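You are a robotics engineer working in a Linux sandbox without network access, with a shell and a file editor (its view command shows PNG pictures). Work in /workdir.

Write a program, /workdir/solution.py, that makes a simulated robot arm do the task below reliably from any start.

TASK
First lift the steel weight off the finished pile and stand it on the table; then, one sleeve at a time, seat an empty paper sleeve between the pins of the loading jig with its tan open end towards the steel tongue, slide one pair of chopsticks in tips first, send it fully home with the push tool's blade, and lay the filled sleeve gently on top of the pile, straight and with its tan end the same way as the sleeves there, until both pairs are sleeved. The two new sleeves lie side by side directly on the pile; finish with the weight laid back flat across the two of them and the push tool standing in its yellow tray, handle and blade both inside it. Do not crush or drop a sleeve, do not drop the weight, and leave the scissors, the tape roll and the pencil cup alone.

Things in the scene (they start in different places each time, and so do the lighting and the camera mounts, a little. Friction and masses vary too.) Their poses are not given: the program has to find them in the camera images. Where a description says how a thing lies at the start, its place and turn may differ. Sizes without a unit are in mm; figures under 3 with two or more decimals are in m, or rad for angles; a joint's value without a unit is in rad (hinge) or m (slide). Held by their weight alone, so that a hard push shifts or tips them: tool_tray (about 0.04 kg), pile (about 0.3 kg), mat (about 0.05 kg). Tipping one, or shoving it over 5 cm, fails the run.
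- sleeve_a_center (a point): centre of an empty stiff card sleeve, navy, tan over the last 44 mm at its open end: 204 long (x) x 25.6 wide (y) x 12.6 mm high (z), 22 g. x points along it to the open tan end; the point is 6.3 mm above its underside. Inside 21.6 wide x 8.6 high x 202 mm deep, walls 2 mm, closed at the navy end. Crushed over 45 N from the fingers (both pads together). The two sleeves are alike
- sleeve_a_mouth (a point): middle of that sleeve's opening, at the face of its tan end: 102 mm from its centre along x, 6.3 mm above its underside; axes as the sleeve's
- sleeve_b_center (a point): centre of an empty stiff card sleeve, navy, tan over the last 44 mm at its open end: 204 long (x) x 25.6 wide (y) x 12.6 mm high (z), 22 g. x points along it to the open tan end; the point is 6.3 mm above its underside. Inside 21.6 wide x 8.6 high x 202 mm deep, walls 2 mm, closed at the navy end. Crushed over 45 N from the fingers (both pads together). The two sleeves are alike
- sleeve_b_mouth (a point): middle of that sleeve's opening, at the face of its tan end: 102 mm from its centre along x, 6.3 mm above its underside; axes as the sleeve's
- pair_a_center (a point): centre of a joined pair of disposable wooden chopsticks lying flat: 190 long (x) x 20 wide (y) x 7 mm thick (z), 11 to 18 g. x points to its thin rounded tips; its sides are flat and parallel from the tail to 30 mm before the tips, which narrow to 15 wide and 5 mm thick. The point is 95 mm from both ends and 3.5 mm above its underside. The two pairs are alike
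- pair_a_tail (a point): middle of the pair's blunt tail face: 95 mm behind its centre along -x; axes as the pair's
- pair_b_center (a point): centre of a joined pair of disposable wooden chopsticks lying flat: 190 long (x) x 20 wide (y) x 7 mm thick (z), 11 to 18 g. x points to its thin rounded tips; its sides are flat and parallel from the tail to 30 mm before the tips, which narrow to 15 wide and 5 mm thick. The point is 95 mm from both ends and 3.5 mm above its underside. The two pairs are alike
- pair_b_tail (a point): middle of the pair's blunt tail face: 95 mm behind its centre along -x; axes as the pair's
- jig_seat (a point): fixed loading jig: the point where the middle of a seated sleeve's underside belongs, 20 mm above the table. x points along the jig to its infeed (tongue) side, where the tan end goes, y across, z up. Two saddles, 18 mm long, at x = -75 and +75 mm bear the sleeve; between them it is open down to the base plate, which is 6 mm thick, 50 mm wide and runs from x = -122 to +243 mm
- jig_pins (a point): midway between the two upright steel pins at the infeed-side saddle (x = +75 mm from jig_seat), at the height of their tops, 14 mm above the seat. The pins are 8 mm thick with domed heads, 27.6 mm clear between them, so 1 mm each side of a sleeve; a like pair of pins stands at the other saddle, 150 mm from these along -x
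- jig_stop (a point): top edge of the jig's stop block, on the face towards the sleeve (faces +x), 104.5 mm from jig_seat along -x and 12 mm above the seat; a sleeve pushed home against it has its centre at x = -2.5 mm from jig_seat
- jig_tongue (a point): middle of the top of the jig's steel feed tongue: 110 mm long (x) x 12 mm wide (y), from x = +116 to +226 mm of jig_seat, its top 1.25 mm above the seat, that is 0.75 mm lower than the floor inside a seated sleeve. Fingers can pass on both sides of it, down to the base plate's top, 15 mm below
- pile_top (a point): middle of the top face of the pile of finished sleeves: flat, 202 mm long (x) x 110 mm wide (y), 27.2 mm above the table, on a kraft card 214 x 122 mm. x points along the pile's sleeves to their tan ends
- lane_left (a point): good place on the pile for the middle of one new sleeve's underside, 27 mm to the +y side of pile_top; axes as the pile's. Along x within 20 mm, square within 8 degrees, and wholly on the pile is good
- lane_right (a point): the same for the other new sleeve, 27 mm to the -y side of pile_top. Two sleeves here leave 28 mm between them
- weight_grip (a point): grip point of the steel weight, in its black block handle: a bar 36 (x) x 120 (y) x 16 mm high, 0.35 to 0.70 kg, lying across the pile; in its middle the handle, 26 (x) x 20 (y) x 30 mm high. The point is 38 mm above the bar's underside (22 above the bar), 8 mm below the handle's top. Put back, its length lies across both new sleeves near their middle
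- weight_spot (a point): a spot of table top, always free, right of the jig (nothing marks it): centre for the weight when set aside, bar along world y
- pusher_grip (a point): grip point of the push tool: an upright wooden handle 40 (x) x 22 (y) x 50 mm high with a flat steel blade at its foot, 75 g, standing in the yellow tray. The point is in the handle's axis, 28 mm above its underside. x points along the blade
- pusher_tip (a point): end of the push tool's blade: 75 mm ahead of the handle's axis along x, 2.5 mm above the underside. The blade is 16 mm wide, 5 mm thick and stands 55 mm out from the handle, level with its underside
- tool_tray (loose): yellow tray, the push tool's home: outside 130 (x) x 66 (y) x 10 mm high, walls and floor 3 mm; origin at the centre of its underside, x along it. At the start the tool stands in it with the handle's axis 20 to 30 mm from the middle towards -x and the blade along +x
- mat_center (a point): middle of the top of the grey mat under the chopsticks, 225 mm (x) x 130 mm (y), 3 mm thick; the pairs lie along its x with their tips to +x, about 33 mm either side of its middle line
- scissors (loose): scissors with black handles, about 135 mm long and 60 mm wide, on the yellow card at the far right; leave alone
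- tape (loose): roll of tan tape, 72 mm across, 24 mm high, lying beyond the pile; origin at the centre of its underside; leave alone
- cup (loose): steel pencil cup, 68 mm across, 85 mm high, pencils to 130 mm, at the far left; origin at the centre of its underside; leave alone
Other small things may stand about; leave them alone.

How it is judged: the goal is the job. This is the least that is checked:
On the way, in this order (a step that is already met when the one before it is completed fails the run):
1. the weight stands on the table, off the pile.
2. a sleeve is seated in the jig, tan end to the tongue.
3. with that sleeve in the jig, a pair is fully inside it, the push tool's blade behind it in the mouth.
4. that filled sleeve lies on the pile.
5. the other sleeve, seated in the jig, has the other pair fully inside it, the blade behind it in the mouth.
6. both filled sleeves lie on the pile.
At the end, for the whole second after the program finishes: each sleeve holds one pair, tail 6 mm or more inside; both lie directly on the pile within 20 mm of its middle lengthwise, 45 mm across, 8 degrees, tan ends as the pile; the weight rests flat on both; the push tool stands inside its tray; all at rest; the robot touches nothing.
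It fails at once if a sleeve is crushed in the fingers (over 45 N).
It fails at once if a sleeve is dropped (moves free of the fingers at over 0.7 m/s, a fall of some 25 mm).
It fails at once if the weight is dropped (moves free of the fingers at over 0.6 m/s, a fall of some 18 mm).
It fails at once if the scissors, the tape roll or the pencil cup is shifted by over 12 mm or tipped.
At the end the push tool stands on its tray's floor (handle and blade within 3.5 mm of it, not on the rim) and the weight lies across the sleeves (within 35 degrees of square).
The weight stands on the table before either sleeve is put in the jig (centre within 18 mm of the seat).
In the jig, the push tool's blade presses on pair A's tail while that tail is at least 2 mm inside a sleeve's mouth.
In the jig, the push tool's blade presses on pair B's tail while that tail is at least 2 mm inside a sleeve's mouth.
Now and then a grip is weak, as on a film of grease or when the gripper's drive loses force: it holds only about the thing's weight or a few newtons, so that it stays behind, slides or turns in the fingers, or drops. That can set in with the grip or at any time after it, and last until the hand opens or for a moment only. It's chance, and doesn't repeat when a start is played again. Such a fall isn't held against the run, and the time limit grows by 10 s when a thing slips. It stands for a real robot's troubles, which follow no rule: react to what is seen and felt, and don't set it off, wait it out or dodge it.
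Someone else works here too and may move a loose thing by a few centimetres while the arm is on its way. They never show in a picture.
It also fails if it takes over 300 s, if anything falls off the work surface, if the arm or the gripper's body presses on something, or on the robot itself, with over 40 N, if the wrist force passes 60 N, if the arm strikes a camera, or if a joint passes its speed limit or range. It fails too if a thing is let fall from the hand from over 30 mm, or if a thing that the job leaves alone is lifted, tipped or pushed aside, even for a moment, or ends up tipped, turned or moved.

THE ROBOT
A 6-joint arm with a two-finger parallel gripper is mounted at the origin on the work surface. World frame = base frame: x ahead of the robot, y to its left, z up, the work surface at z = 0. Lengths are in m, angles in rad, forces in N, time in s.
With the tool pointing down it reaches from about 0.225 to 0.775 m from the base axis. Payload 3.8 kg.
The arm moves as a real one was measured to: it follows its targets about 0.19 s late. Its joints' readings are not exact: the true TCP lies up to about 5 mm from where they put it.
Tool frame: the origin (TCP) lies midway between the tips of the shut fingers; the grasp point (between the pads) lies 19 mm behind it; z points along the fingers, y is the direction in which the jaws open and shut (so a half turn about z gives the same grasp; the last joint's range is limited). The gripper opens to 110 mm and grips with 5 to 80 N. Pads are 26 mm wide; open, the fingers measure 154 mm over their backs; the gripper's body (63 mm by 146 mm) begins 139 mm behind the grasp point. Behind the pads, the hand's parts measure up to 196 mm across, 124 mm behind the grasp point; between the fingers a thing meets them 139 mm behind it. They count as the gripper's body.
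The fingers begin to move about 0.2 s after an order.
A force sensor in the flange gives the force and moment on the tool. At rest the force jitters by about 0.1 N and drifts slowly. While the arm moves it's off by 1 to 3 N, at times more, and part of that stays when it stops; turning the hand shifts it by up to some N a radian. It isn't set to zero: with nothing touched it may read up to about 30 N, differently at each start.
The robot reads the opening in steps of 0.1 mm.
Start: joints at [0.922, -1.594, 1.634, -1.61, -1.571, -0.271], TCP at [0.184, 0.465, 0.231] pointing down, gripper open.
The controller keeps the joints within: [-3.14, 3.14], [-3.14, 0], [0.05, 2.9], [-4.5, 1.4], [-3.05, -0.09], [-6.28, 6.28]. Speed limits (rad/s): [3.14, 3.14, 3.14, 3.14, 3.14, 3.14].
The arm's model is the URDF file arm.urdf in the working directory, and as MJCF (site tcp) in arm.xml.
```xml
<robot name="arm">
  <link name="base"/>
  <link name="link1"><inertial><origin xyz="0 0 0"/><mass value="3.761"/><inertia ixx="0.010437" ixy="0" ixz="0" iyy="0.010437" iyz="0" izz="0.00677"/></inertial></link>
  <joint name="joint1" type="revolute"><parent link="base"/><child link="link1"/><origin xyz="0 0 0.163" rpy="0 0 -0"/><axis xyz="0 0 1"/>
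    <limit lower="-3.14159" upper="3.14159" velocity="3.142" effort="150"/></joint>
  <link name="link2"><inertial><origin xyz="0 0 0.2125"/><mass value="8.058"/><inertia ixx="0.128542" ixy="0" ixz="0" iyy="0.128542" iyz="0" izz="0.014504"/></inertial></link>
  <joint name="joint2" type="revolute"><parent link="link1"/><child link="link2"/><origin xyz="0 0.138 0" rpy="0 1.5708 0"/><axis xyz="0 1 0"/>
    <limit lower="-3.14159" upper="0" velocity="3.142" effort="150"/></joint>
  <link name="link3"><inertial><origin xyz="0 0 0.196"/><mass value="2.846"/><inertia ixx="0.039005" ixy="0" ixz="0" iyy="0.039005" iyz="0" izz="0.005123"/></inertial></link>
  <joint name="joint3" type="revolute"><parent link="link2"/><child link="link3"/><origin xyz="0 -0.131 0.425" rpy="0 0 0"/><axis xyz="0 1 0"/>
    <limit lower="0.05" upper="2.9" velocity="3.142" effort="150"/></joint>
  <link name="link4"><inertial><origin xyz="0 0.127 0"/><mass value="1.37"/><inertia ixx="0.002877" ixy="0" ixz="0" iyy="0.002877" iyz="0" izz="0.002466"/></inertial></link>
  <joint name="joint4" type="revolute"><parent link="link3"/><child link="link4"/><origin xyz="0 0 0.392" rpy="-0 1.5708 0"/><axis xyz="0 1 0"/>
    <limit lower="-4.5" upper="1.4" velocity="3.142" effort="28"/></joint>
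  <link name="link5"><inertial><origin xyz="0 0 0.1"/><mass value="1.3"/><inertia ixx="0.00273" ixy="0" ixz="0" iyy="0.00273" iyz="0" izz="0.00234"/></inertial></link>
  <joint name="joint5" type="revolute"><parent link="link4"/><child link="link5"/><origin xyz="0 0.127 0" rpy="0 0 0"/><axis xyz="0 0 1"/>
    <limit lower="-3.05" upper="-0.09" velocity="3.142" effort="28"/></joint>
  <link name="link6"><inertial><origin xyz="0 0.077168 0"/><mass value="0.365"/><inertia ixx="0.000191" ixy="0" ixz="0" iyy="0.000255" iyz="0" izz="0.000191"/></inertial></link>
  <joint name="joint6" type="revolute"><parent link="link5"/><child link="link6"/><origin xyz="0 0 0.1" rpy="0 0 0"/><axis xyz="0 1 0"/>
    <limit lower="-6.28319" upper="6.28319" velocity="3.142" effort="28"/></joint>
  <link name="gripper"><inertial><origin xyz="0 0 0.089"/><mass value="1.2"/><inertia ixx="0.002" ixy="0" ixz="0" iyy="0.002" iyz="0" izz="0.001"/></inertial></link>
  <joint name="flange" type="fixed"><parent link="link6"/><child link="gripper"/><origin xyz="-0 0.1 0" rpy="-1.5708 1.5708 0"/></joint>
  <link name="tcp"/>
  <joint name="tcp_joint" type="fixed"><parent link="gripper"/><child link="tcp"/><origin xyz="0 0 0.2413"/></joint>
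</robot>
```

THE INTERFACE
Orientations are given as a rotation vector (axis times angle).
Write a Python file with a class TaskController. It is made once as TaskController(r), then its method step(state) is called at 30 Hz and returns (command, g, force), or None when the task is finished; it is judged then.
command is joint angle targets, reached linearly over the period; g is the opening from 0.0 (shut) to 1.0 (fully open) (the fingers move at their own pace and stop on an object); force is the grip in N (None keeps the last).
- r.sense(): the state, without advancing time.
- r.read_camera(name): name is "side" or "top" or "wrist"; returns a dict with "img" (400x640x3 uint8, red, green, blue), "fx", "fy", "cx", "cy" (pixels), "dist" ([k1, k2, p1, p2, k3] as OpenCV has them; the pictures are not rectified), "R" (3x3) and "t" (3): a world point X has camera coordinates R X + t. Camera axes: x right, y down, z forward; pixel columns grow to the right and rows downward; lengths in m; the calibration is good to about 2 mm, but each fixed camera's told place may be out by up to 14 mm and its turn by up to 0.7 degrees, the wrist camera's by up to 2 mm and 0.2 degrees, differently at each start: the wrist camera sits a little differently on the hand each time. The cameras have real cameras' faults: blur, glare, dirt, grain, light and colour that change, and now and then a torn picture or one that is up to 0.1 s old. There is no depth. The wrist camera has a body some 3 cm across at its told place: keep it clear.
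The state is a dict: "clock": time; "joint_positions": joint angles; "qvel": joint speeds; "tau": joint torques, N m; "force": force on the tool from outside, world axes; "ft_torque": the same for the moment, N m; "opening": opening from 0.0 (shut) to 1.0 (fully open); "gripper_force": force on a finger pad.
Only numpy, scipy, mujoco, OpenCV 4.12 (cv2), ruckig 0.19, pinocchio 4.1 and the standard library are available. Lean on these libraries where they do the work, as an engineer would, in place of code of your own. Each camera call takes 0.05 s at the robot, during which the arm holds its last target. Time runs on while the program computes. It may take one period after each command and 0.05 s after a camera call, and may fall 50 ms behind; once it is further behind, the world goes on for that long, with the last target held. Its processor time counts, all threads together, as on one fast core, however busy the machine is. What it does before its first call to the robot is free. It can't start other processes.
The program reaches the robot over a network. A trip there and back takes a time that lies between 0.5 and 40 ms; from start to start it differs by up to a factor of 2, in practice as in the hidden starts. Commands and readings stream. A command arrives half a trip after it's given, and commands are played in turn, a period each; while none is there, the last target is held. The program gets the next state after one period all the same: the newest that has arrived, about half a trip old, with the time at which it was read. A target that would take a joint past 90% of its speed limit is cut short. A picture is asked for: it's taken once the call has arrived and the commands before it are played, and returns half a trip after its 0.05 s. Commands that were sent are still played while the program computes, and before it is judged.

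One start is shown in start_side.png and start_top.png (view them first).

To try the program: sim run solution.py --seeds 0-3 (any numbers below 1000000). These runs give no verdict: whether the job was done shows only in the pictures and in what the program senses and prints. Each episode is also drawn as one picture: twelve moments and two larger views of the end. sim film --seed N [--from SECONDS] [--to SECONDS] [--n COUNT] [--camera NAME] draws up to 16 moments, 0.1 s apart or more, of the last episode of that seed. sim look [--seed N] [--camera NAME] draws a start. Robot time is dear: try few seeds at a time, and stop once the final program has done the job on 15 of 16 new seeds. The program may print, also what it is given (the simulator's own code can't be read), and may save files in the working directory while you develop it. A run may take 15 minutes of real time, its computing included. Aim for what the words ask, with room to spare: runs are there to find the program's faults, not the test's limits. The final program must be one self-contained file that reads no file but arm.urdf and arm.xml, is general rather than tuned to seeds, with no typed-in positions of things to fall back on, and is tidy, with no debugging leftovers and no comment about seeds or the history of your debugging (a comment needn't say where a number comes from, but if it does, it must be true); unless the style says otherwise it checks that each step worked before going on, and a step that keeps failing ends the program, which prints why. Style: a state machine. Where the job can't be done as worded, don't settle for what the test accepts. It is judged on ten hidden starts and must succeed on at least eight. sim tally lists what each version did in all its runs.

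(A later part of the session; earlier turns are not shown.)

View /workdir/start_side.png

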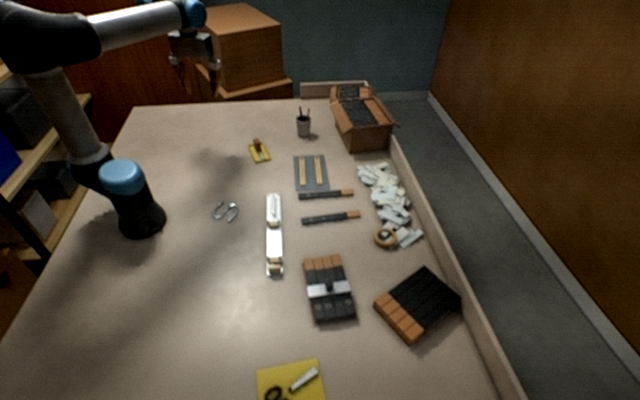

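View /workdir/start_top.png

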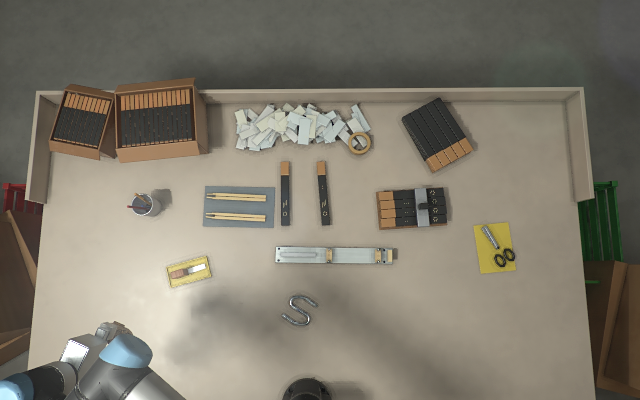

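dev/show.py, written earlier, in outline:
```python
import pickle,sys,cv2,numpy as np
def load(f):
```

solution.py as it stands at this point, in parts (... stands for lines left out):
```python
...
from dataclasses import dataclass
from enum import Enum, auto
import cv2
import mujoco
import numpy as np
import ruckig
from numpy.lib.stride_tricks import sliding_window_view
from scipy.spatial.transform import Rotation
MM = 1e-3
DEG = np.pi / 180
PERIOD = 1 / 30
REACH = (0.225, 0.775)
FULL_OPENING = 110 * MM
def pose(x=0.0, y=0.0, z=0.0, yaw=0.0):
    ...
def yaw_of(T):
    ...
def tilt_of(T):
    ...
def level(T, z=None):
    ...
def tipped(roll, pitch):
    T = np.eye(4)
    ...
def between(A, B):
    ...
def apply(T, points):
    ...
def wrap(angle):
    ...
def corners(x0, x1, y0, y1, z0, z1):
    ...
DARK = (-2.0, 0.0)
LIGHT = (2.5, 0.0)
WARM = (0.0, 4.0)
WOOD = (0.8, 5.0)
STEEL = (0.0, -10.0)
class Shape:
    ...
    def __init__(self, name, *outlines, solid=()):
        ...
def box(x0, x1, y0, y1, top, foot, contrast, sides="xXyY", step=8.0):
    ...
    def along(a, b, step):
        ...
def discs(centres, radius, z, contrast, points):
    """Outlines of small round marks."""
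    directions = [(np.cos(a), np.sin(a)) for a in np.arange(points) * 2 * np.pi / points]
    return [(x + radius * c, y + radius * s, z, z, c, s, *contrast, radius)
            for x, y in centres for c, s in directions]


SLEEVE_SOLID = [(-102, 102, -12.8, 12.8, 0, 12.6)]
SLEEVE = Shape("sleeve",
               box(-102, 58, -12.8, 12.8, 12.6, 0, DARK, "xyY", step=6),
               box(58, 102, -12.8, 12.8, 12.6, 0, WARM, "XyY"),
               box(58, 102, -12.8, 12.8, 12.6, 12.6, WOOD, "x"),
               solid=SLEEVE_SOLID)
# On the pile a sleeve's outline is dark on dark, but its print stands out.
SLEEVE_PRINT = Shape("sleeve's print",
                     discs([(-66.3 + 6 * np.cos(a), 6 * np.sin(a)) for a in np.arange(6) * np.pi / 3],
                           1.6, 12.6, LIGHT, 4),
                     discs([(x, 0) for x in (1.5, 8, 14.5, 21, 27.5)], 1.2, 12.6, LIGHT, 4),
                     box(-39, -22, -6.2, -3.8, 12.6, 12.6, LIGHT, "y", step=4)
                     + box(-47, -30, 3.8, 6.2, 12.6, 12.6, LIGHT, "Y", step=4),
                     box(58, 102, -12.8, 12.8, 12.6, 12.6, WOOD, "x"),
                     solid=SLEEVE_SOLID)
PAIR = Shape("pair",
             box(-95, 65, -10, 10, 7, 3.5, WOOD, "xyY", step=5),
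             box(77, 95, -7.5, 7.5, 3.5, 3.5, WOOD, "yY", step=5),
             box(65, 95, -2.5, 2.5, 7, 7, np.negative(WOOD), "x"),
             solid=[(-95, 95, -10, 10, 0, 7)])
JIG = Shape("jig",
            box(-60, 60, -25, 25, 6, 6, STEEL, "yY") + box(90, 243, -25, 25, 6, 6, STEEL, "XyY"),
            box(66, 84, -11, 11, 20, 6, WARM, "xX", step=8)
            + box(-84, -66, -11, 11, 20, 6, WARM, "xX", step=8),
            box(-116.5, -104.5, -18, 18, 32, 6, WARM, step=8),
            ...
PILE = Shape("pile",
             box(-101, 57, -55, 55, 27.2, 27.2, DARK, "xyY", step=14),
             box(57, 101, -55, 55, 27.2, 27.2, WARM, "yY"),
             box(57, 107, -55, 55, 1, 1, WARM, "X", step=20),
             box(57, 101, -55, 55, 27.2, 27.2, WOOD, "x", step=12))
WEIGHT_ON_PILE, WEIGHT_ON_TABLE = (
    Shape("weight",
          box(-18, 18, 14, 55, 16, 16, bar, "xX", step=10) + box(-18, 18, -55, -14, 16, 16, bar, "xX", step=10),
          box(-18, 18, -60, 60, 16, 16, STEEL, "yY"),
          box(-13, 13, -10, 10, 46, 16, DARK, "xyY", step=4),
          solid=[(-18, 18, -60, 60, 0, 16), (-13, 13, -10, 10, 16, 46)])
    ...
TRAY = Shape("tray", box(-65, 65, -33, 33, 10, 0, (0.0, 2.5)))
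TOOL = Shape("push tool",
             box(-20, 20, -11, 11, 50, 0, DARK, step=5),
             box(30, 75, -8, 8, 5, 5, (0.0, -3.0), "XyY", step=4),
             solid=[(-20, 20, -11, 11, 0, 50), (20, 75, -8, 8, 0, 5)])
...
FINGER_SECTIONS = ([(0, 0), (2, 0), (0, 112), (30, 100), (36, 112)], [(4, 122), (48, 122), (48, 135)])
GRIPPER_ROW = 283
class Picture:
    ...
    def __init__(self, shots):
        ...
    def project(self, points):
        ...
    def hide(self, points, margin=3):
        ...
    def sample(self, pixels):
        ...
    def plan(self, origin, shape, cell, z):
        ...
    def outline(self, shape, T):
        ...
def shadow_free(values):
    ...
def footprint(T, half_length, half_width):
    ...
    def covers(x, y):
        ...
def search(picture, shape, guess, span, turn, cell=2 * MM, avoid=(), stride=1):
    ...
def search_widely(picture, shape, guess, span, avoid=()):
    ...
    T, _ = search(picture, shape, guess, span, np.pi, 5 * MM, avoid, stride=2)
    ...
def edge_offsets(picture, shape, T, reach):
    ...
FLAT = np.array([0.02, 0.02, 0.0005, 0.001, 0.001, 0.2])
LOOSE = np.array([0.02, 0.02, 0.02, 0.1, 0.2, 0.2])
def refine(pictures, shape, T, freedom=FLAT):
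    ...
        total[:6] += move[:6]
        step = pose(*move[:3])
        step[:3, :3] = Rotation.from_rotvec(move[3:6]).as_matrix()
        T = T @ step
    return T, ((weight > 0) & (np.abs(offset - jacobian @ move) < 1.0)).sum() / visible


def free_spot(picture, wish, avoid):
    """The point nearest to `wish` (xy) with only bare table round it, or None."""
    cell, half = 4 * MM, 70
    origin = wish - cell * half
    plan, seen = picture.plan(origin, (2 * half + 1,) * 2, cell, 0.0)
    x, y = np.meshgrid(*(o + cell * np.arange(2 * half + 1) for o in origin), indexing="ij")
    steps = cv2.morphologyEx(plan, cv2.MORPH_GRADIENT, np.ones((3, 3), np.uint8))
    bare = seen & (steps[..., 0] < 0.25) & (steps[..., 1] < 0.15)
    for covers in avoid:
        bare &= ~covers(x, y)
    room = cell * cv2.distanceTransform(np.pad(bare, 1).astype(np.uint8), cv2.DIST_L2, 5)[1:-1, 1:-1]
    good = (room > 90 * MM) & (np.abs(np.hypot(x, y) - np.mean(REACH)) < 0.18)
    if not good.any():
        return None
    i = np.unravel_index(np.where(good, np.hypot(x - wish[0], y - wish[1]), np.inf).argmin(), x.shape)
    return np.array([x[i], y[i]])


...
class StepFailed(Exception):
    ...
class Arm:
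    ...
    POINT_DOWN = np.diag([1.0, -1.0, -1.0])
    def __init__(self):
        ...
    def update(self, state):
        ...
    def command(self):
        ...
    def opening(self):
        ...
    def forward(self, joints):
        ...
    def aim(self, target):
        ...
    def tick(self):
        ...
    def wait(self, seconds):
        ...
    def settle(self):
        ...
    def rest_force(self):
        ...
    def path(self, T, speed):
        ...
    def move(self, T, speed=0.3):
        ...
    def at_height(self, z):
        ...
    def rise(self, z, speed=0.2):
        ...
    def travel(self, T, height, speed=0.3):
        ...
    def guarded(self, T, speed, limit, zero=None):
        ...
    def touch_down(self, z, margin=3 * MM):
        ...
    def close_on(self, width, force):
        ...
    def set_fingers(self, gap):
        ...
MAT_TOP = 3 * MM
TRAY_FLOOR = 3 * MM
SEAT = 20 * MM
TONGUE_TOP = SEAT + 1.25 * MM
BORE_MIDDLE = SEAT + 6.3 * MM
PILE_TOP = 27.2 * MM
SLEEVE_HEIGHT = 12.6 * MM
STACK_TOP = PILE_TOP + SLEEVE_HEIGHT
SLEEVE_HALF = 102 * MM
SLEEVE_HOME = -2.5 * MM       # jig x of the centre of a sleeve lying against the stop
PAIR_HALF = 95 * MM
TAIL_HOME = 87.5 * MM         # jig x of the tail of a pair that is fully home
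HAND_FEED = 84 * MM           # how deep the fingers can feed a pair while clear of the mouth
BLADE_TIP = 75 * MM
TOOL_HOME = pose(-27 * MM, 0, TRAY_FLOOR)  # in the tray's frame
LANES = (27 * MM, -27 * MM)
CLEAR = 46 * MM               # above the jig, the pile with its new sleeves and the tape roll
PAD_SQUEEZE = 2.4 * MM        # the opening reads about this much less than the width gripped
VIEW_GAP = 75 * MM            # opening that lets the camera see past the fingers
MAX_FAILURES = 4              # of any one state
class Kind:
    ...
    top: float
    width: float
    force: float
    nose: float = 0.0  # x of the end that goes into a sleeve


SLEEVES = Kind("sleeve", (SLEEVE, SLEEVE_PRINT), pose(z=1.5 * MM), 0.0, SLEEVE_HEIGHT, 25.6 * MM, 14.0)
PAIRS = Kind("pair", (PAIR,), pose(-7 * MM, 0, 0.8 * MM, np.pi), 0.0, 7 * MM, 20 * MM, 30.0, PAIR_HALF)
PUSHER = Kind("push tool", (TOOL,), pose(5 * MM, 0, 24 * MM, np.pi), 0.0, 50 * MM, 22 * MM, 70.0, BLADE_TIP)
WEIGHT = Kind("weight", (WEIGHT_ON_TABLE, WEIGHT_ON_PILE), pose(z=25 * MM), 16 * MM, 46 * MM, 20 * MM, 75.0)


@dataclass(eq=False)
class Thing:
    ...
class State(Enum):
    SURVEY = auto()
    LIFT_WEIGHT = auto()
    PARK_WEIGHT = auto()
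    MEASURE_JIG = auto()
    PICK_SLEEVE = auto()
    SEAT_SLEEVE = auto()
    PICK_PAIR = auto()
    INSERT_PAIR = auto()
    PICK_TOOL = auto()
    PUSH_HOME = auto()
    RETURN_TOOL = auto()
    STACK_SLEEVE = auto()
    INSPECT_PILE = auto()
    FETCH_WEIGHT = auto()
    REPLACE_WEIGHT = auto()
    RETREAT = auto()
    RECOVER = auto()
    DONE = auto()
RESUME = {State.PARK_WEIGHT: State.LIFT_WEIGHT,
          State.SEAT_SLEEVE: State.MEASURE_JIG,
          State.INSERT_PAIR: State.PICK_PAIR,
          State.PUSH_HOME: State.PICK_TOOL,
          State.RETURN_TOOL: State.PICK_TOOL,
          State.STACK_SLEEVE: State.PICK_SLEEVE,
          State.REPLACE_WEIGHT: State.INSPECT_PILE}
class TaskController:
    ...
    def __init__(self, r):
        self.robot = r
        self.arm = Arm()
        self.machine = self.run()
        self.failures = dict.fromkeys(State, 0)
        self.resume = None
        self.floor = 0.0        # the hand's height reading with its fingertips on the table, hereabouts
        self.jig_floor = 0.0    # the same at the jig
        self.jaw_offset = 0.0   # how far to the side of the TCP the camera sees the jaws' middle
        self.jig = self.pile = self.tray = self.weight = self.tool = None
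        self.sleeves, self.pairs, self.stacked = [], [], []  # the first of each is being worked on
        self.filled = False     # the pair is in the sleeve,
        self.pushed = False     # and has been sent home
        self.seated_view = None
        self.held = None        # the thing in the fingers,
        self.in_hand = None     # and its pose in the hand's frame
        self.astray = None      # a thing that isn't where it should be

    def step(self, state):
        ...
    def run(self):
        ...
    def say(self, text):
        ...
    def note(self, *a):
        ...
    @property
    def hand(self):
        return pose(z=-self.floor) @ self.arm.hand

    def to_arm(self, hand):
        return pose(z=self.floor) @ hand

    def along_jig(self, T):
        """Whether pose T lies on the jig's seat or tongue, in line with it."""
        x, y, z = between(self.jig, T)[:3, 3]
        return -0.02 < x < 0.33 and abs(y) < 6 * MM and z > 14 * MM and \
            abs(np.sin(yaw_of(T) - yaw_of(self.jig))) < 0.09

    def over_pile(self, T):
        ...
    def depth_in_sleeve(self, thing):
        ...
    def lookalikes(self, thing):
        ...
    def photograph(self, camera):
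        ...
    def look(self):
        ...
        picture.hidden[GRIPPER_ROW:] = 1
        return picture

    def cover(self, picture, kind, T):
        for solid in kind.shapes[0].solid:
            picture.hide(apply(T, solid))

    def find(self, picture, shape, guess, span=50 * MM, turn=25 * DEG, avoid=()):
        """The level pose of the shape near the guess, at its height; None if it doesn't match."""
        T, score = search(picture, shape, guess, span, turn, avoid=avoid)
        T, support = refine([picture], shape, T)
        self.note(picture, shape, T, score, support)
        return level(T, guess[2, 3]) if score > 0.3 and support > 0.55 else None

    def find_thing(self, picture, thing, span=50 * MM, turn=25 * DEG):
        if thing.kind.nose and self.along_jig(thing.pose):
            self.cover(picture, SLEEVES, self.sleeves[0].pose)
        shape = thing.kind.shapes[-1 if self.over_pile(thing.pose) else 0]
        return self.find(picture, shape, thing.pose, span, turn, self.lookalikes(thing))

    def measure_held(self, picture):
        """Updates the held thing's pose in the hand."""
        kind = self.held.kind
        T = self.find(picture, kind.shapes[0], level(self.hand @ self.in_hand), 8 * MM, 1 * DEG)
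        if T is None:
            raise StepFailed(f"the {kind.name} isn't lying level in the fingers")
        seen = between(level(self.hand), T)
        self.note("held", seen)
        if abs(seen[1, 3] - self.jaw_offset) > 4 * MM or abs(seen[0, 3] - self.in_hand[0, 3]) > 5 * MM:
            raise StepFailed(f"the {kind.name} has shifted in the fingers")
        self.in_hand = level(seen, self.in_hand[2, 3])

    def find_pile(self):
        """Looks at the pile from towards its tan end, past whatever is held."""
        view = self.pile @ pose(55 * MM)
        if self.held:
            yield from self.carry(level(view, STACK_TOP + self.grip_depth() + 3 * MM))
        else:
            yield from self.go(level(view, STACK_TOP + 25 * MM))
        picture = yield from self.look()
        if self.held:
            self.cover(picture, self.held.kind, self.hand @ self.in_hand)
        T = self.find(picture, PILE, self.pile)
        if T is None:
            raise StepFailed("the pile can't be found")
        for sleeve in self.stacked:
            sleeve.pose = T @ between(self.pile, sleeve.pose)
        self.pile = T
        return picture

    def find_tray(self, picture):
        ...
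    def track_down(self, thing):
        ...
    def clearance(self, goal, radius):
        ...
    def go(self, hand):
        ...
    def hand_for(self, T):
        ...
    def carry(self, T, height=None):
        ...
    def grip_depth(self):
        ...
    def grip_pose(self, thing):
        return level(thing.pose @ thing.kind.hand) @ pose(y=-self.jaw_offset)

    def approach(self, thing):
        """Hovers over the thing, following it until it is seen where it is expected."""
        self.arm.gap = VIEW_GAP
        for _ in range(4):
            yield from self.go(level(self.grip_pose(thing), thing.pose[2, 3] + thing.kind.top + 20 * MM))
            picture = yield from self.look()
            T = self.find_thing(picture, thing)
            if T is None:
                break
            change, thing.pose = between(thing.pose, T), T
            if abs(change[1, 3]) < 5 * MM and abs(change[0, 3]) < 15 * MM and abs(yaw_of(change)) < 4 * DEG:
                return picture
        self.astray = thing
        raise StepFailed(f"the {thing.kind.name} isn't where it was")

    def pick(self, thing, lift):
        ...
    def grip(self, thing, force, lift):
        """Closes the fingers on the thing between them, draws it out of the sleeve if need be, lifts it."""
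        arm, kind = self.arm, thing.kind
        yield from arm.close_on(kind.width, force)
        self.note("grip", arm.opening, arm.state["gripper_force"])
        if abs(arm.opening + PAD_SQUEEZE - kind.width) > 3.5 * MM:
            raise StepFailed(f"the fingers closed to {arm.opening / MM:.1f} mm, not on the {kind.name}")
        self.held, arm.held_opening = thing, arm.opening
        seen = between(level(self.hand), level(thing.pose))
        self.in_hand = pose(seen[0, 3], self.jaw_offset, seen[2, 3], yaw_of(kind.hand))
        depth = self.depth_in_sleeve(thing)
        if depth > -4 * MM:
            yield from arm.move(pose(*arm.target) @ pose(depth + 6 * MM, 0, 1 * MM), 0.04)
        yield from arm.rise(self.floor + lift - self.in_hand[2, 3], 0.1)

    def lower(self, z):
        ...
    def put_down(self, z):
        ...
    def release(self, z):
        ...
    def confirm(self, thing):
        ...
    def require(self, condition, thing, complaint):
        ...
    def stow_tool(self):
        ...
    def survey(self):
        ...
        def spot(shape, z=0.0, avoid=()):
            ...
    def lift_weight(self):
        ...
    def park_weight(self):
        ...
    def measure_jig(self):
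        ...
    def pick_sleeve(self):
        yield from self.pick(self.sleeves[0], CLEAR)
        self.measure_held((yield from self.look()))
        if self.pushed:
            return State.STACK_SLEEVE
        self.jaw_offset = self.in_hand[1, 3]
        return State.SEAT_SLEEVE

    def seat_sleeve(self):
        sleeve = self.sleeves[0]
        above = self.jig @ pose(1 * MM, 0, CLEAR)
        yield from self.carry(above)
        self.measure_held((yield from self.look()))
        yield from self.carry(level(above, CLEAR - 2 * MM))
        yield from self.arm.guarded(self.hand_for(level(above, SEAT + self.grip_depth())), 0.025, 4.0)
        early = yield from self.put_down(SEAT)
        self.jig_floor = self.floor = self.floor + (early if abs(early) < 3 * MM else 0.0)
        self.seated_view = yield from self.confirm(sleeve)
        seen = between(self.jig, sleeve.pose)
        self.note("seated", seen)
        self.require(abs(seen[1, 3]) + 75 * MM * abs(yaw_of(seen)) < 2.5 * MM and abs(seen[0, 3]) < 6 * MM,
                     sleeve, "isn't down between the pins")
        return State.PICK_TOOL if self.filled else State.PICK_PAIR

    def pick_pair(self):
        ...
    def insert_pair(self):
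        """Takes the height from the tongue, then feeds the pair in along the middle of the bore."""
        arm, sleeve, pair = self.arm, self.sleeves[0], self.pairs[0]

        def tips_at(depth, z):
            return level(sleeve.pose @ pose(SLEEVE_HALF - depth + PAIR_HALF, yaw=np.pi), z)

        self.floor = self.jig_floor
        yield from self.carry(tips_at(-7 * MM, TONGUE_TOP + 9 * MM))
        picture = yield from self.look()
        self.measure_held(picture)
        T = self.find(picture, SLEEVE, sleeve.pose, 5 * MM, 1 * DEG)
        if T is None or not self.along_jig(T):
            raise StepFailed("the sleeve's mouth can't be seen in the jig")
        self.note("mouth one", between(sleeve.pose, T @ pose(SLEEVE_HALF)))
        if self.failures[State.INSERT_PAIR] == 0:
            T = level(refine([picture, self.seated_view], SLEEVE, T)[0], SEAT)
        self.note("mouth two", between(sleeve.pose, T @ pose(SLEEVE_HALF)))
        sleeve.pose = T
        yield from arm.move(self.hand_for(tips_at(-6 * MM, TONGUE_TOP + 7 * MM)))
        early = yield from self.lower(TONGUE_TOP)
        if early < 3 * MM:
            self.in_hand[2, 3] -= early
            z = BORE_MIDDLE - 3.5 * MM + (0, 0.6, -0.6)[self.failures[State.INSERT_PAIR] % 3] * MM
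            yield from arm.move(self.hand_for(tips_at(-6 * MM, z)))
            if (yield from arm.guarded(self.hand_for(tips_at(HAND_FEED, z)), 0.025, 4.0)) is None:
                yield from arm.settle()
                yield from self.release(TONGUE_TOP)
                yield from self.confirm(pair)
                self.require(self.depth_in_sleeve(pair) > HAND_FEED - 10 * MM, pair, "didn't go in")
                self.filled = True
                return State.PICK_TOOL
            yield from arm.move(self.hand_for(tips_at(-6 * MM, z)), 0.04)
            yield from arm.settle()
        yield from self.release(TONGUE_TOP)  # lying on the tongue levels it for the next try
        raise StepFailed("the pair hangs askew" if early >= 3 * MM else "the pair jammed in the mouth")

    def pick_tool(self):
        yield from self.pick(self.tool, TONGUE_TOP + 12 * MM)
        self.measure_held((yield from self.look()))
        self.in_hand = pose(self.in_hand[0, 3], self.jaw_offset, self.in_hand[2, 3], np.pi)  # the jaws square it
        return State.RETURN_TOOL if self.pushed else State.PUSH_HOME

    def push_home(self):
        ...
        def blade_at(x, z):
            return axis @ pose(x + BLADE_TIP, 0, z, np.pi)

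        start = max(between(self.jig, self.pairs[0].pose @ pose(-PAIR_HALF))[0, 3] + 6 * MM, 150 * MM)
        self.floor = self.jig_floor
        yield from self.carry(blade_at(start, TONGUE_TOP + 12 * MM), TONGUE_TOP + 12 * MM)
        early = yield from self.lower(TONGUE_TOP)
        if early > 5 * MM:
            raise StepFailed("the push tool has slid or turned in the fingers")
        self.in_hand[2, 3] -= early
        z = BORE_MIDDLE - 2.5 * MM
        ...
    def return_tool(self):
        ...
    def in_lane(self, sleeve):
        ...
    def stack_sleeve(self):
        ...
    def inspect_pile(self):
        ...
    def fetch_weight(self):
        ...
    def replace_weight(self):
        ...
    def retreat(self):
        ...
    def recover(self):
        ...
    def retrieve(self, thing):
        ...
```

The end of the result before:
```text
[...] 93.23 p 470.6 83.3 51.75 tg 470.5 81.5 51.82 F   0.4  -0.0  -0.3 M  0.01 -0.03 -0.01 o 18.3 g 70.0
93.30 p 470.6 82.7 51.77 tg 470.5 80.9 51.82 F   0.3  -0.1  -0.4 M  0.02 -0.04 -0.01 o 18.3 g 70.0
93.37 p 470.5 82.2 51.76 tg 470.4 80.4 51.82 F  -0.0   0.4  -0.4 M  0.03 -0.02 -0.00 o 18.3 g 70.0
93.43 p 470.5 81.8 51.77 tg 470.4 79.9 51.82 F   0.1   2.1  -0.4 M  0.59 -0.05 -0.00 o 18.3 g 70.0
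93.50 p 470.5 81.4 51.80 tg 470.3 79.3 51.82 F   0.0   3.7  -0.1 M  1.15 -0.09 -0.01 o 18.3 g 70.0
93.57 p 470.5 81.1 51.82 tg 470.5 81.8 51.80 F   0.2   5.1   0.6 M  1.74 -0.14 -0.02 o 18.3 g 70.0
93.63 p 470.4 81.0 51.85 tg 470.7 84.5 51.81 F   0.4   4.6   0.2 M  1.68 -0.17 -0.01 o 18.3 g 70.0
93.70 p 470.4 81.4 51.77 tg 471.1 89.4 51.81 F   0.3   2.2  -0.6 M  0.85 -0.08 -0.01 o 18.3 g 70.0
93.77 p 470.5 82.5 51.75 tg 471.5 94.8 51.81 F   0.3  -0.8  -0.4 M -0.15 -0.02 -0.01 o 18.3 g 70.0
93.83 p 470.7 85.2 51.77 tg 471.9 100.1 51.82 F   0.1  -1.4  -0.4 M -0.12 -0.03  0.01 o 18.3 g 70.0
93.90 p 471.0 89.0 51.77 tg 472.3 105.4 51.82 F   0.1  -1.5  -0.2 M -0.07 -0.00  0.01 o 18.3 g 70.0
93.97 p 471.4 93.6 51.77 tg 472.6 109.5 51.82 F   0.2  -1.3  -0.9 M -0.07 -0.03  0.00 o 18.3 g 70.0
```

```bash
cd /workdir; python3 - <<'E'
s=open('solution.py').read()
def rep(a,b,n=1):
    global s
    assert s.count(a)>=1,a
    s=s.replace(a,b)
rep('''             box(-95, 65, -10, 10, 7, 3.5, WOOD, "xyY", step=5),
             box(77, 95, -7.5, 7.5, 3.5, 3.5, WOOD, "yY", step=5),
             box(65, 95, -2.5, 2.5, 7, 7, np.negative(WOOD), "x"),
''','''             box(-95, 65, -10, 10, 7, 3.5, WOOD, "yY", step=6) + box(-95, 65, -10, 10, 7, 3.5, WOOD, "x", step=3),
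             box(77, 95, -7.5, 7.5, 3.5, 3.5, WOOD, "yY", step=4),
             box(77, 95, 4, 6, 3.5, 3.5, WOOD, "X", step=1) + box(77, 95, -6, -4, 3.5, 3.5, WOOD, "X", step=1),
             box(65, 95, -2.5, 2.5, 4, 4, np.negative(WOOD), "yY", step=4)
             + box(65, 95, -1.5, 1.5, 7, 7, np.negative(WOOD), "x", step=1),
''')
rep('''        T, score = search(picture, shape, guess, span, turn, avoid=avoid)
        T, support = refine([picture], shape, T)
        self.note(picture, shape, T, score, support)
        return level(T, guess[2, 3]) if score > 0.3 and support > 0.55 else None
''','''        T, score, support = locate(picture, shape, guess, span, turn, avoid)
        self.note(picture, shape, T, score, support)
        return T if score > 0.3 and support > 0.4 else None
''')
rep('''def free_spot(''','''def locate(picture, shape, guess, span, turn, avoid=()):
    """Searches and fits. Returns the level pose at the guess's height, its score and its support."""
    T, score = search(picture, shape, guess, span, turn, avoid=avoid)
    T, _ = refine([picture], shape, T)
    T, _ = search(picture, shape, T, min(span, 12 * MM), 0.0, 1 * MM, avoid)  # settles it lengthwise
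    T, support = refine([picture], shape, T)
    return level(T, guess[2, 3]), score, support


def free_spot(''')
open('solution.py','w').write(s)
E
cat > dev/replay.py <<'E'
import sys,glob;sys.path[:0]=['.','dev']
from solution import *
from show import load
def mk(d):
    p=Picture([dict(img=d['image'],R=d['R'],t=d['t'],fx=d['focal'][0],fy=d['focal'][1],cx=d['centre'][0],cy=d['centre'][1],dist=d['dist'])]*3);p.hidden=d['hidden'];return p
def fits(f,name):
    for r in load(f):
        if r[0]=='pic': cur=r
        if r[0]=='fit' and r[2]==name and r[1]>1: yield r[1],mk(cur[2]),cur[3],cur[4],r[3]
def fmt(a): return '[%.1f %.1f %.1f | %.2f]'%(*(a[:3,3]*1e3),yaw_of(a)/DEG)
if __name__=='__main__':
  for f in sorted(glob.glob('data/r_*')):
    print(f)
    for t,p,h,o,T in fits(f,'pair'):
        res=[locate(p,PAIR,level(T)@pose(.003,0,0,y),.03 if o>.03 else .012,.03) for y in (0,np.pi)]
        print('%.1f o%.0f'%(t,o*1e3),*['%s %.2f %.2f (%.2f)  '%(fmt(between(level(h),a)),b,c,search(p,PAIR,a,.002,0,.001)[1]) for a,b,c in res])
E
python3 dev/replay.py
```

```text
data/r_10375_24318.pkl
47.2 o75 [11.7 7.3 -27.0 | 179.85] 0.75 0.76 (0.62)   [42.4 7.3 -27.0 | -0.21] 0.81 0.71 (0.66)  
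48.2 o75 [1.8 -1.6 -27.0 | 179.93] 0.78 0.85 (0.63)   [31.7 -1.6 -27.0 | -0.37] 0.80 0.79 (0.72)  
53.0 o17 [-8.9 -1.4 -0.8 | -179.82] 0.79 0.86 (0.68)   [-5.7 0.0 -0.8 | 2.10] 0.62 0.71 (0.46)  
58.3 o74 [-8.1 -1.7 -26.9 | 179.93] 0.77 0.81 (0.66)   [22.7 -1.7 -26.9 | -0.18] 0.74 0.69 (0.66)  
63.2 o17 [-8.6 -1.5 -0.8 | -179.76] 0.76 0.96 (0.64)   [-5.3 0.1 -0.8 | 2.29] 0.61 0.64 (0.49)  
67.2 o17 [-7.7 -2.0 -0.8 | 179.54] 0.77 0.79 (0.67)   [-6.9 -3.3 -0.8 | -1.89] 0.63 0.73 (0.53)  
76.1 o75 [-7.2 -1.3 -27.0 | -179.80] 0.72 0.89 (0.62)   [23.1 -1.2 -27.0 | 0.21] 0.57 0.80 (0.53)  
148.4 o75 [8.6 9.1 -27.1 | -179.44] 0.79 0.81 (0.66)   [40.0 9.4 -27.1 | 0.26] 0.79 0.68 (0.66)  
150.4 o75 [-3.5 -2.0 -27.0 | -179.75] 0.83 0.82 (0.65)   [27.4 -1.8 -27.0 | 0.06] 0.75 0.75 (0.64)  
155.1 o15 [-7.4 -1.5 -0.7 | -179.84] 0.84 0.91 (0.69)   [-6.0 -0.3 -0.7 | 2.06] 0.64 0.62 (0.56)  
160.5 o74 [-6.4 -1.6 -26.9 | -179.96] 0.84 0.89 (0.68)   [24.1 -1.6 -26.9 | 0.03] 0.75 0.71 (0.65)  
165.4 o15 [-12.3 -1.5 -0.8 | -179.86] 0.88 0.90 (0.71)   [-10.8 -0.2 -0.8 | 1.99] 0.71 0.63 (0.61)  
169.3 o15 [-11.6 -1.5 -0.8 | 179.74] 0.78 0.86 (0.65)   [-10.4 -2.9 -0.8 | -1.84] 0.70 0.73 (0.62)  
178.2 o75 [-10.7 -1.3 -27.0 | -179.92] 0.72 0.77 (0.63)   [19.5 -1.3 -27.0 | 0.13] 0.58 0.65 (0.54)  
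data/r_40978_24318.pkl
55.5 o75 [-8.8 -9.5 -27.1 | -178.55] 0.72 0.88 (0.57)   [-1.8 -9.4 -27.1 | 1.38] 0.61 0.68 (0.43)  
56.5 o75 [-0.8 0.5 -27.0 | -179.87] 0.75 0.92 (0.58)   [-2.4 0.5 -27.0 | 0.13] 0.61 0.65 (0.44)  
61.5 o15 [-4.6 0.7 -0.7 | -179.72] 0.72 0.85 (0.56)   [-3.9 2.9 -0.7 | 1.60] 0.57 0.63 (0.47)  
65.7 o15 [-3.4 0.8 -0.8 | -179.81] 0.61 0.98 (0.57)   [-13.8 2.1 -0.8 | 2.31] 0.46 0.54 (0.39)  
75.0 o75 [-4.4 -0.2 -27.0 | -179.98] 0.61 0.93 (0.53)   [25.7 -0.2 -27.0 | 0.08] 0.50 0.95 (0.48)  
135.5 o75 [-7.3 -10.9 -27.1 | 179.80] 0.80 0.95 (0.58)   [27.2 -11.0 -27.1 | -0.23] 0.63 0.83 (0.58)  
136.5 o75 [-6.9 0.4 -27.0 | 179.90] 0.83 0.99 (0.60)   [27.4 0.4 -27.0 | -0.14] 0.64 0.84 (0.59)  
141.2 o15 [-6.4 0.8 -0.8 | -179.57] 0.78 1.00 (0.62)   [-5.2 2.2 -0.8 | 2.09] 0.62 0.80 (0.50)  
145.4 o15 [-5.7 0.6 -0.8 | -179.88] 0.57 0.88 (0.55)   [-16.0 1.9 -0.8 | 2.28] 0.46 0.53 (0.39)  
154.3 o75 [-4.7 -0.2 -27.0 | -179.86] 0.63 0.93 (0.55)   [25.4 -0.1 -27.0 | 0.16] 0.54 1.00 (0.50)  
data/r_59742_24318.pkl
3.9 o110 [-244.0 -213.4 -277.0 | 92.61] 0.67 0.72 (0.49)   [-243.9 -216.3 -277.0 | -87.44] 0.70 0.78 (0.47)  
3.9 o110 [-176.0 -202.7 -277.0 | 87.23] 0.64 0.72 (0.45)   [-176.1 -206.7 -277.0 | -92.82] 0.67 0.86 (0.45)  
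46.0 o75 [-2.8 2.6 -27.0 | 179.65] 0.70 0.60 (0.59)   [-2.0 2.6 -27.0 | -0.28] 0.95 0.97 (0.77)  
50.7 o17 [-6.9 2.7 -0.8 | -177.48] 0.50 0.42 (0.47)   [-6.0 1.0 -0.8 | -0.02] 0.92 0.97 (0.81)  
56.0 o74 [-7.1 1.1 -26.9 | 179.77] 0.70 0.60 (0.55)   [-5.9 1.0 -26.9 | 0.08] 0.88 0.82 (0.70)  
61.0 o19 [-6.3 2.7 -0.8 | -177.27] 0.52 0.44 (0.46)   [-5.6 1.0 -0.8 | 0.08] 0.92 0.97 (0.81)  
66.4 o74 [-6.9 0.6 -26.9 | 179.80] 0.70 0.59 (0.56)   [-5.6 0.5 -26.9 | 0.04] 0.90 0.72 (0.70)  
71.4 o15 [-5.8 2.6 -0.8 | -177.38] 0.46 0.46 (0.44)   [-5.1 0.9 -0.8 | -0.22] 0.85 0.96 (0.80)  
76.7 o74 [-6.1 1.0 -26.9 | 179.82] 0.70 0.60 (0.56)   [-5.0 0.9 -26.9 | 0.09] 0.88 0.86 (0.69)  
81.6 o15 [-6.3 2.7 -0.8 | -177.26] 0.47 0.49 (0.44)   [-5.5 0.9 -0.8 | -0.05] 0.89 1.00 (0.79)  
84.2 o15 [-35.6 1.0 -0.8 | -179.93] 0.49 0.45 (0.39)   [-40.8 1.0 -0.8 | 0.23] 0.50 0.45 (0.44)  
90.7 o75 [-2.5 0.7 -27.0 | 179.50] 0.69 0.57 (0.56)   [-1.7 0.6 -27.0 | -0.25] 0.87 0.80 (0.70)  
95.4 o15 [-6.3 2.7 -0.8 | -177.19] 0.48 0.47 (0.44)   [-5.5 0.9 -0.8 | -0.09] 0.89 1.00 (0.78)  
98.0 o15 [-35.8 1.0 -0.8 | -179.87] 0.48 0.41 (0.39)   [-46.3 1.0 -0.8 | 0.32] 0.51 0.57 (0.44)  
104.4 o75 [-2.6 1.0 -27.0 | 179.91] 0.70 0.50 (0.55)   [-1.8 0.9 -27.0 | 0.16] 0.90 0.85 (0.70)  
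109.2 o15 [-6.2 1.7 -0.8 | -178.79] 0.46 0.47 (0.46)   [-5.6 1.0 -0.8 | -0.03] 0.86 1.00 (0.78)  
111.7 o15 [-35.9 0.9 -0.8 | -179.93] 0.44 0.42 (0.40)   [-36.3 0.9 -0.8 | 0.26] 0.53 0.49 (0.38)  
118.1 o75 [-2.5 1.2 -27.0 | -179.55] 0.70 0.57 (0.56)   [-1.5 1.3 -27.0 | 0.61] 0.93 0.89 (0.74)  
124.2 o110 [-34.8 0.6 -106.0 | 0.09] 0.59 0.67 (0.48)   [-46.8 0.6 -106.0 | -179.94] 0.59 0.64 (0.48)  
128.6 o110 [-30.5 -27.7 -53.0 | 179.95] 0.82 0.82 (0.67)   [-29.2 -27.7 -53.0 | 0.08] 0.68 0.67 (0.57)  
128.6 o110 [-30.7 -27.8 -53.0 | -179.98] 0.74 0.78 (0.64)   [-29.4 -27.7 -53.0 | 0.11] 0.70 0.70 (0.60)  
130.3 o75 [-7.2 0.9 -27.1 | -179.96] 0.92 0.91 (0.74)   [22.9 0.9 -27.1 | -0.02] 0.78 0.77 (0.64)  
135.3 o15 [-6.8 1.1 -0.8 | -179.84] 0.88 1.00 (0.82)   [-6.1 2.2 -0.8 | 1.72] 0.67 0.80 (0.59)  
139.1 o15 [-5.3 1.0 -0.8 | 179.90] 0.53 0.64 (0.43)   [-24.8 2.6 -0.8 | 2.56] 0.51 0.42 (0.39)  
145.4 o74 [-7.0 1.1 -26.9 | 179.89] 0.92 0.91 (0.73)   [23.3 1.0 -26.9 | -0.07] 0.75 0.71 (0.64)  
150.1 o15 [-7.8 1.2 -0.8 | 179.99] 0.87 0.95 (0.76)   [-7.4 2.6 -0.8 | 1.63] 0.68 0.76 (0.59)  
152.7 o15 [-8.4 1.2 -0.8 | 179.89] 0.50 0.61 (0.37)   [-15.5 2.8 -0.8 | 2.28] 0.52 0.45 (0.39)
```

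```bash
cd /workdir; python3 - <<'E'
s=open('solution.py').read()
def rep(a,b,n=1):
    global s
    assert s.count(a)>=1,a
    s=s.replace(a,b)
rep('''    def find(self, picture, shape, guess, span=50 * MM, turn=25 * DEG, avoid=()):
        """The level pose of the shape near the guess, at its height; None if it doesn't match."""
        T, score, support = locate(picture, shape, guess, span, turn, avoid)
''','''    def find(self, picture, shape, guess, span=50 * MM, turn=25 * DEG, avoid=(), headings=(0.0,)):
        """The level pose of the shape near the guess, at its height; None if it doesn't match."""
        T, score, support = max((locate(picture, shape, guess @ pose(yaw=yaw), span, turn, avoid)
                                 for yaw in headings), key=lambda match: match[1] + match[2])
''')
rep('''        if thing.kind.nose and self.along_jig(thing.pose):
            self.cover(picture, SLEEVES, self.sleeves[0].pose)
        shape = thing.kind.shapes[-1 if self.over_pile(thing.pose) else 0]
        return self.find(picture, shape, thing.pose, span, turn, self.lookalikes(thing))
''','''        headings = (0.0,)
        if thing.kind.nose and self.along_jig(thing.pose):
            self.cover(picture, SLEEVES, self.sleeves[0].pose)
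        elif thing.kind is PAIRS:  # from afar its two ends look much alike
            headings = (0.0, np.pi)
        shape = thing.kind.shapes[-1 if self.over_pile(thing.pose) else 0]
        return self.find(picture, shape, thing.pose, span, turn, self.lookalikes(thing), headings)
''')
a=s.index('    def measure_held');b=s.index('    def find_pile')
s=s[:a]+'''    def measure_held(self, picture):
        """Checks the held thing and updates its pose in the hand.

        The jaws centre and square whatever they hold. The sleeve, with the sharpest edges, shows
        best where that puts it in the picture.
        """
        kind = self.held.kind
        T = self.find(picture, kind.shapes[0], level(self.hand @ self.in_hand), 8 * MM, 1 * DEG)
        if T is None:
            raise StepFailed(f"the {kind.name} isn't lying level in the fingers")
        seen = between(level(self.hand), T)
        self.note("held", seen)
        shift = between(self.in_hand, seen)
        if np.abs(shift[:2, 3]).max() > 5 * MM or abs(yaw_of(shift)) > 3 * DEG:
            raise StepFailed(f"the {kind.name} has shifted in the fingers")
        if kind is SLEEVES:
            self.jaw_sightings.append((seen[1, 3], yaw_of(seen)))
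        self.in_hand = self.in_jaws(kind, seen[0, 3], self.in_hand[2, 3])

'''+s[b:]
rep('''    def along_jig(self, T):''','''    @property
    def jaws(self):
        """The middle of the jaws in the hand's frame, as the camera sees it."""
        y, yaw = np.median(self.jaw_sightings or [(0.0, 0.0)], axis=0)
        return pose(y=y, yaw=yaw)

    def in_jaws(self, kind, x, z):
        return self.jaws @ pose(x, 0, z, yaw_of(kind.hand))

    def along_jig(self, T):''')
rep("        self.jaw_offset = 0.0   # how far to the side of the TCP the camera sees the jaws' middle\n","        self.jaw_sightings = []\n")
rep("@ pose(y=-self.jaw_offset)","@ np.linalg.inv(self.jaws)")
rep("pose(seen[0, 3], self.jaw_offset, seen[2, 3], yaw_of(kind.hand))","self.in_jaws(kind, seen[0, 3], seen[2, 3])")
rep('''        if self.pushed:
            return State.STACK_SLEEVE
        self.jaw_offset = self.in_hand[1, 3]
        return State.SEAT_SLEEVE
''','''        return State.STACK_SLEEVE if self.pushed else State.SEAT_SLEEVE
''')
rep("        self.in_hand = pose(self.in_hand[0, 3], self.jaw_offset, self.in_hand[2, 3], np.pi)  # the jaws square it\n","")
rep('''            yield from self.go(level(self.grip_pose(thing), thing.pose[2, 3] + thing.kind.top + 20 * MM))
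''','''            view = self.grip_pose(thing) @ pose(35 * MM)  # set back, so that the camera sees all of it
            yield from self.go(level(view, thing.pose[2, 3] + thing.kind.top + 20 * MM))
''')
rep("            if abs(change[1, 3]) < 5 * MM and abs(change[0, 3]) < 15 * MM and abs(yaw_of(change)) < 4 * DEG:\n                return picture",
"            if abs(change[1, 3]) < 8 * MM and abs(change[0, 3]) < 20 * MM and abs(yaw_of(change)) < 5 * DEG:\n                return")
rep('''        self.held, arm.held_opening = thing, arm.opening
''','''        if arm.state["gripper_force"] < 0.3 * force:
            raise StepFailed(f"the grip on the {kind.name} is weak")
        self.held, arm.held_opening = thing, arm.opening
''')
rep("20 * MM, 30.0, PAIR_HALF","20 * MM, 22.0, PAIR_HALF")
rep('''        self.note("seated", seen)
''','''        self.note("seated", seen)
        sleeve.pose = self.jig @ pose(1 * MM, seen[1, 3], SEAT, yaw_of(seen))  # the gap at the stop looks like sleeve
''')
rep("tips_at(-7 * MM, TONGUE_TOP + 9 * MM)","tips_at(-9 * MM, TONGUE_TOP + 9 * MM)")
rep('''            self.in_hand[2, 3] -= early
            z = BORE_MIDDLE - 3.5''','''            self.in_hand[2, 3] -= early
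            self.jig_floor += min(early, 0.0)  # a load that has slid can only touch too early
            z = BORE_MIDDLE - 3.5''')
open('solution.py','w').write(s)
E
cat > dev/go.sh <<'E'
#!/bin/bash
# usage: go.sh program seeds
cd /workdir; sim run $1 --seeds $2 | tee /tmp/out.txt | grep -v drawn
python3 - <<'P'
import re,os
for m in re.finditer(r'seed (\d+): ran.*?log (\S+)',open('/tmp/out.txt').read(),re.S):
    os.rename(m[2],'data/log%s.pkl'%m[1]);os.system('python3 dev/show.py data/log%s.pkl > data/log%s.txt'%(m[1],m[1]))
P
E
chmod +x dev/go.sh; rm data/r_*; sed -i "s/name='data.r_%d_%d.pkl'%(abs(int(st\['force'\]\[0\]\*1e4)),int(time.time())%100000)/name='data\/r_%d_%d.pkl'%(abs(int(st['force'][0]*1e4)),os.getpid())/" dev/wrap.py; time dev/go.sh dev/wrap.py 11,2,3,4
```

```text
seed 11: ran (225.46 s, 3.08 s of it while the program computed)
  peaks (forces smoothed over 0.04 s; joint_speed as a share of its limit): {'wrist_N': 14.44, 'joint_speed': 0.66}
  printed:
    log data/r_59742_7285.pkl
       0.0 s  SURVEY failed: the jig can't be made out
     134.7 s  INSERT_PAIR failed: the pair has shifted in the fingers
     139.8 s  RECOVER failed: the load slipped out of the fingers
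     224.2 s  the job is done
seed 2: ran (141.01 s, 2.22 s of it while the program computed)
  peaks (forces smoothed over 0.04 s; joint_speed as a share of its limit): {'wrist_N': 9.11, 'joint_speed': 0.69}; upsets: ['sleeve_a was moved 19 mm at 23.8 s']
  printed:
    log data/r_3092_7282.pkl
     127.9 s  PICK_PAIR failed: the pair isn't where it was
    Traceback (most recent call last):
      File "/workdir/dev/wrap.py", line 29, in step
        try: c=super().step(st)
               ~~~~~~~~~~~~^^^^
      File "solution.py", line 654, in step
        next(self.machine)
        ~~~~^^^^^^^^^^^^^^
      File "solution.py", line 664, in run
        state = yield from getattr(self, state.name.lower())()
                ^^^^^^^^^^^^^^^^^^^^^^^^^^^^^^^^^^^^^^^^^^^^^^
      File "solution.py", line 1228, in recover
        yield from self.carry(level(rest, CLEAR + 25 * MM), CLEAR + 25 * MM)
                              ~~~~~^^^^^^^^^^^^^^^^^^^^^^^
      File "solution.py", line 41, in level
        return pose(T[0, 3], T[1, 3], T[2, 3] if z is None else z, yaw_of(T))
                    ~^^^^^^
    TypeError: 'NoneType' object is not subscriptable
seed 3: ran (256.08 s, 2.12 s of it while the program computed)
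  peaks (forces smoothed over 0.04 s; joint_speed as a share of its limit): {'wrist_N': 10.46, 'joint_speed': 0.66}; upsets: ['sleeve_a was moved 25 mm at 4.0 s']
  printed:
    log data/r_36363_7283.pkl
      13.1 s  PARK_WEIGHT failed: the load slipped out of the fingers
     219.2 s  FETCH_WEIGHT failed: the load slipped out of the fingers
     254.8 s  the job is done
seed 4: ran (213.31 s, 1.84 s of it while the program computed)
  peaks (forces smoothed over 0.04 s; joint_speed as a share of its limit): {'wrist_N': 8.94, 'joint_speed': 0.7}
  printed:
    log data/r_92282_7287.pkl
     130.3 s  PICK_PAIR failed: the grip on the pair is weak
     212.0 s  the job is done
4 run

real	4m34.780s
user	0m1.649s
sys	0m0.177s
```

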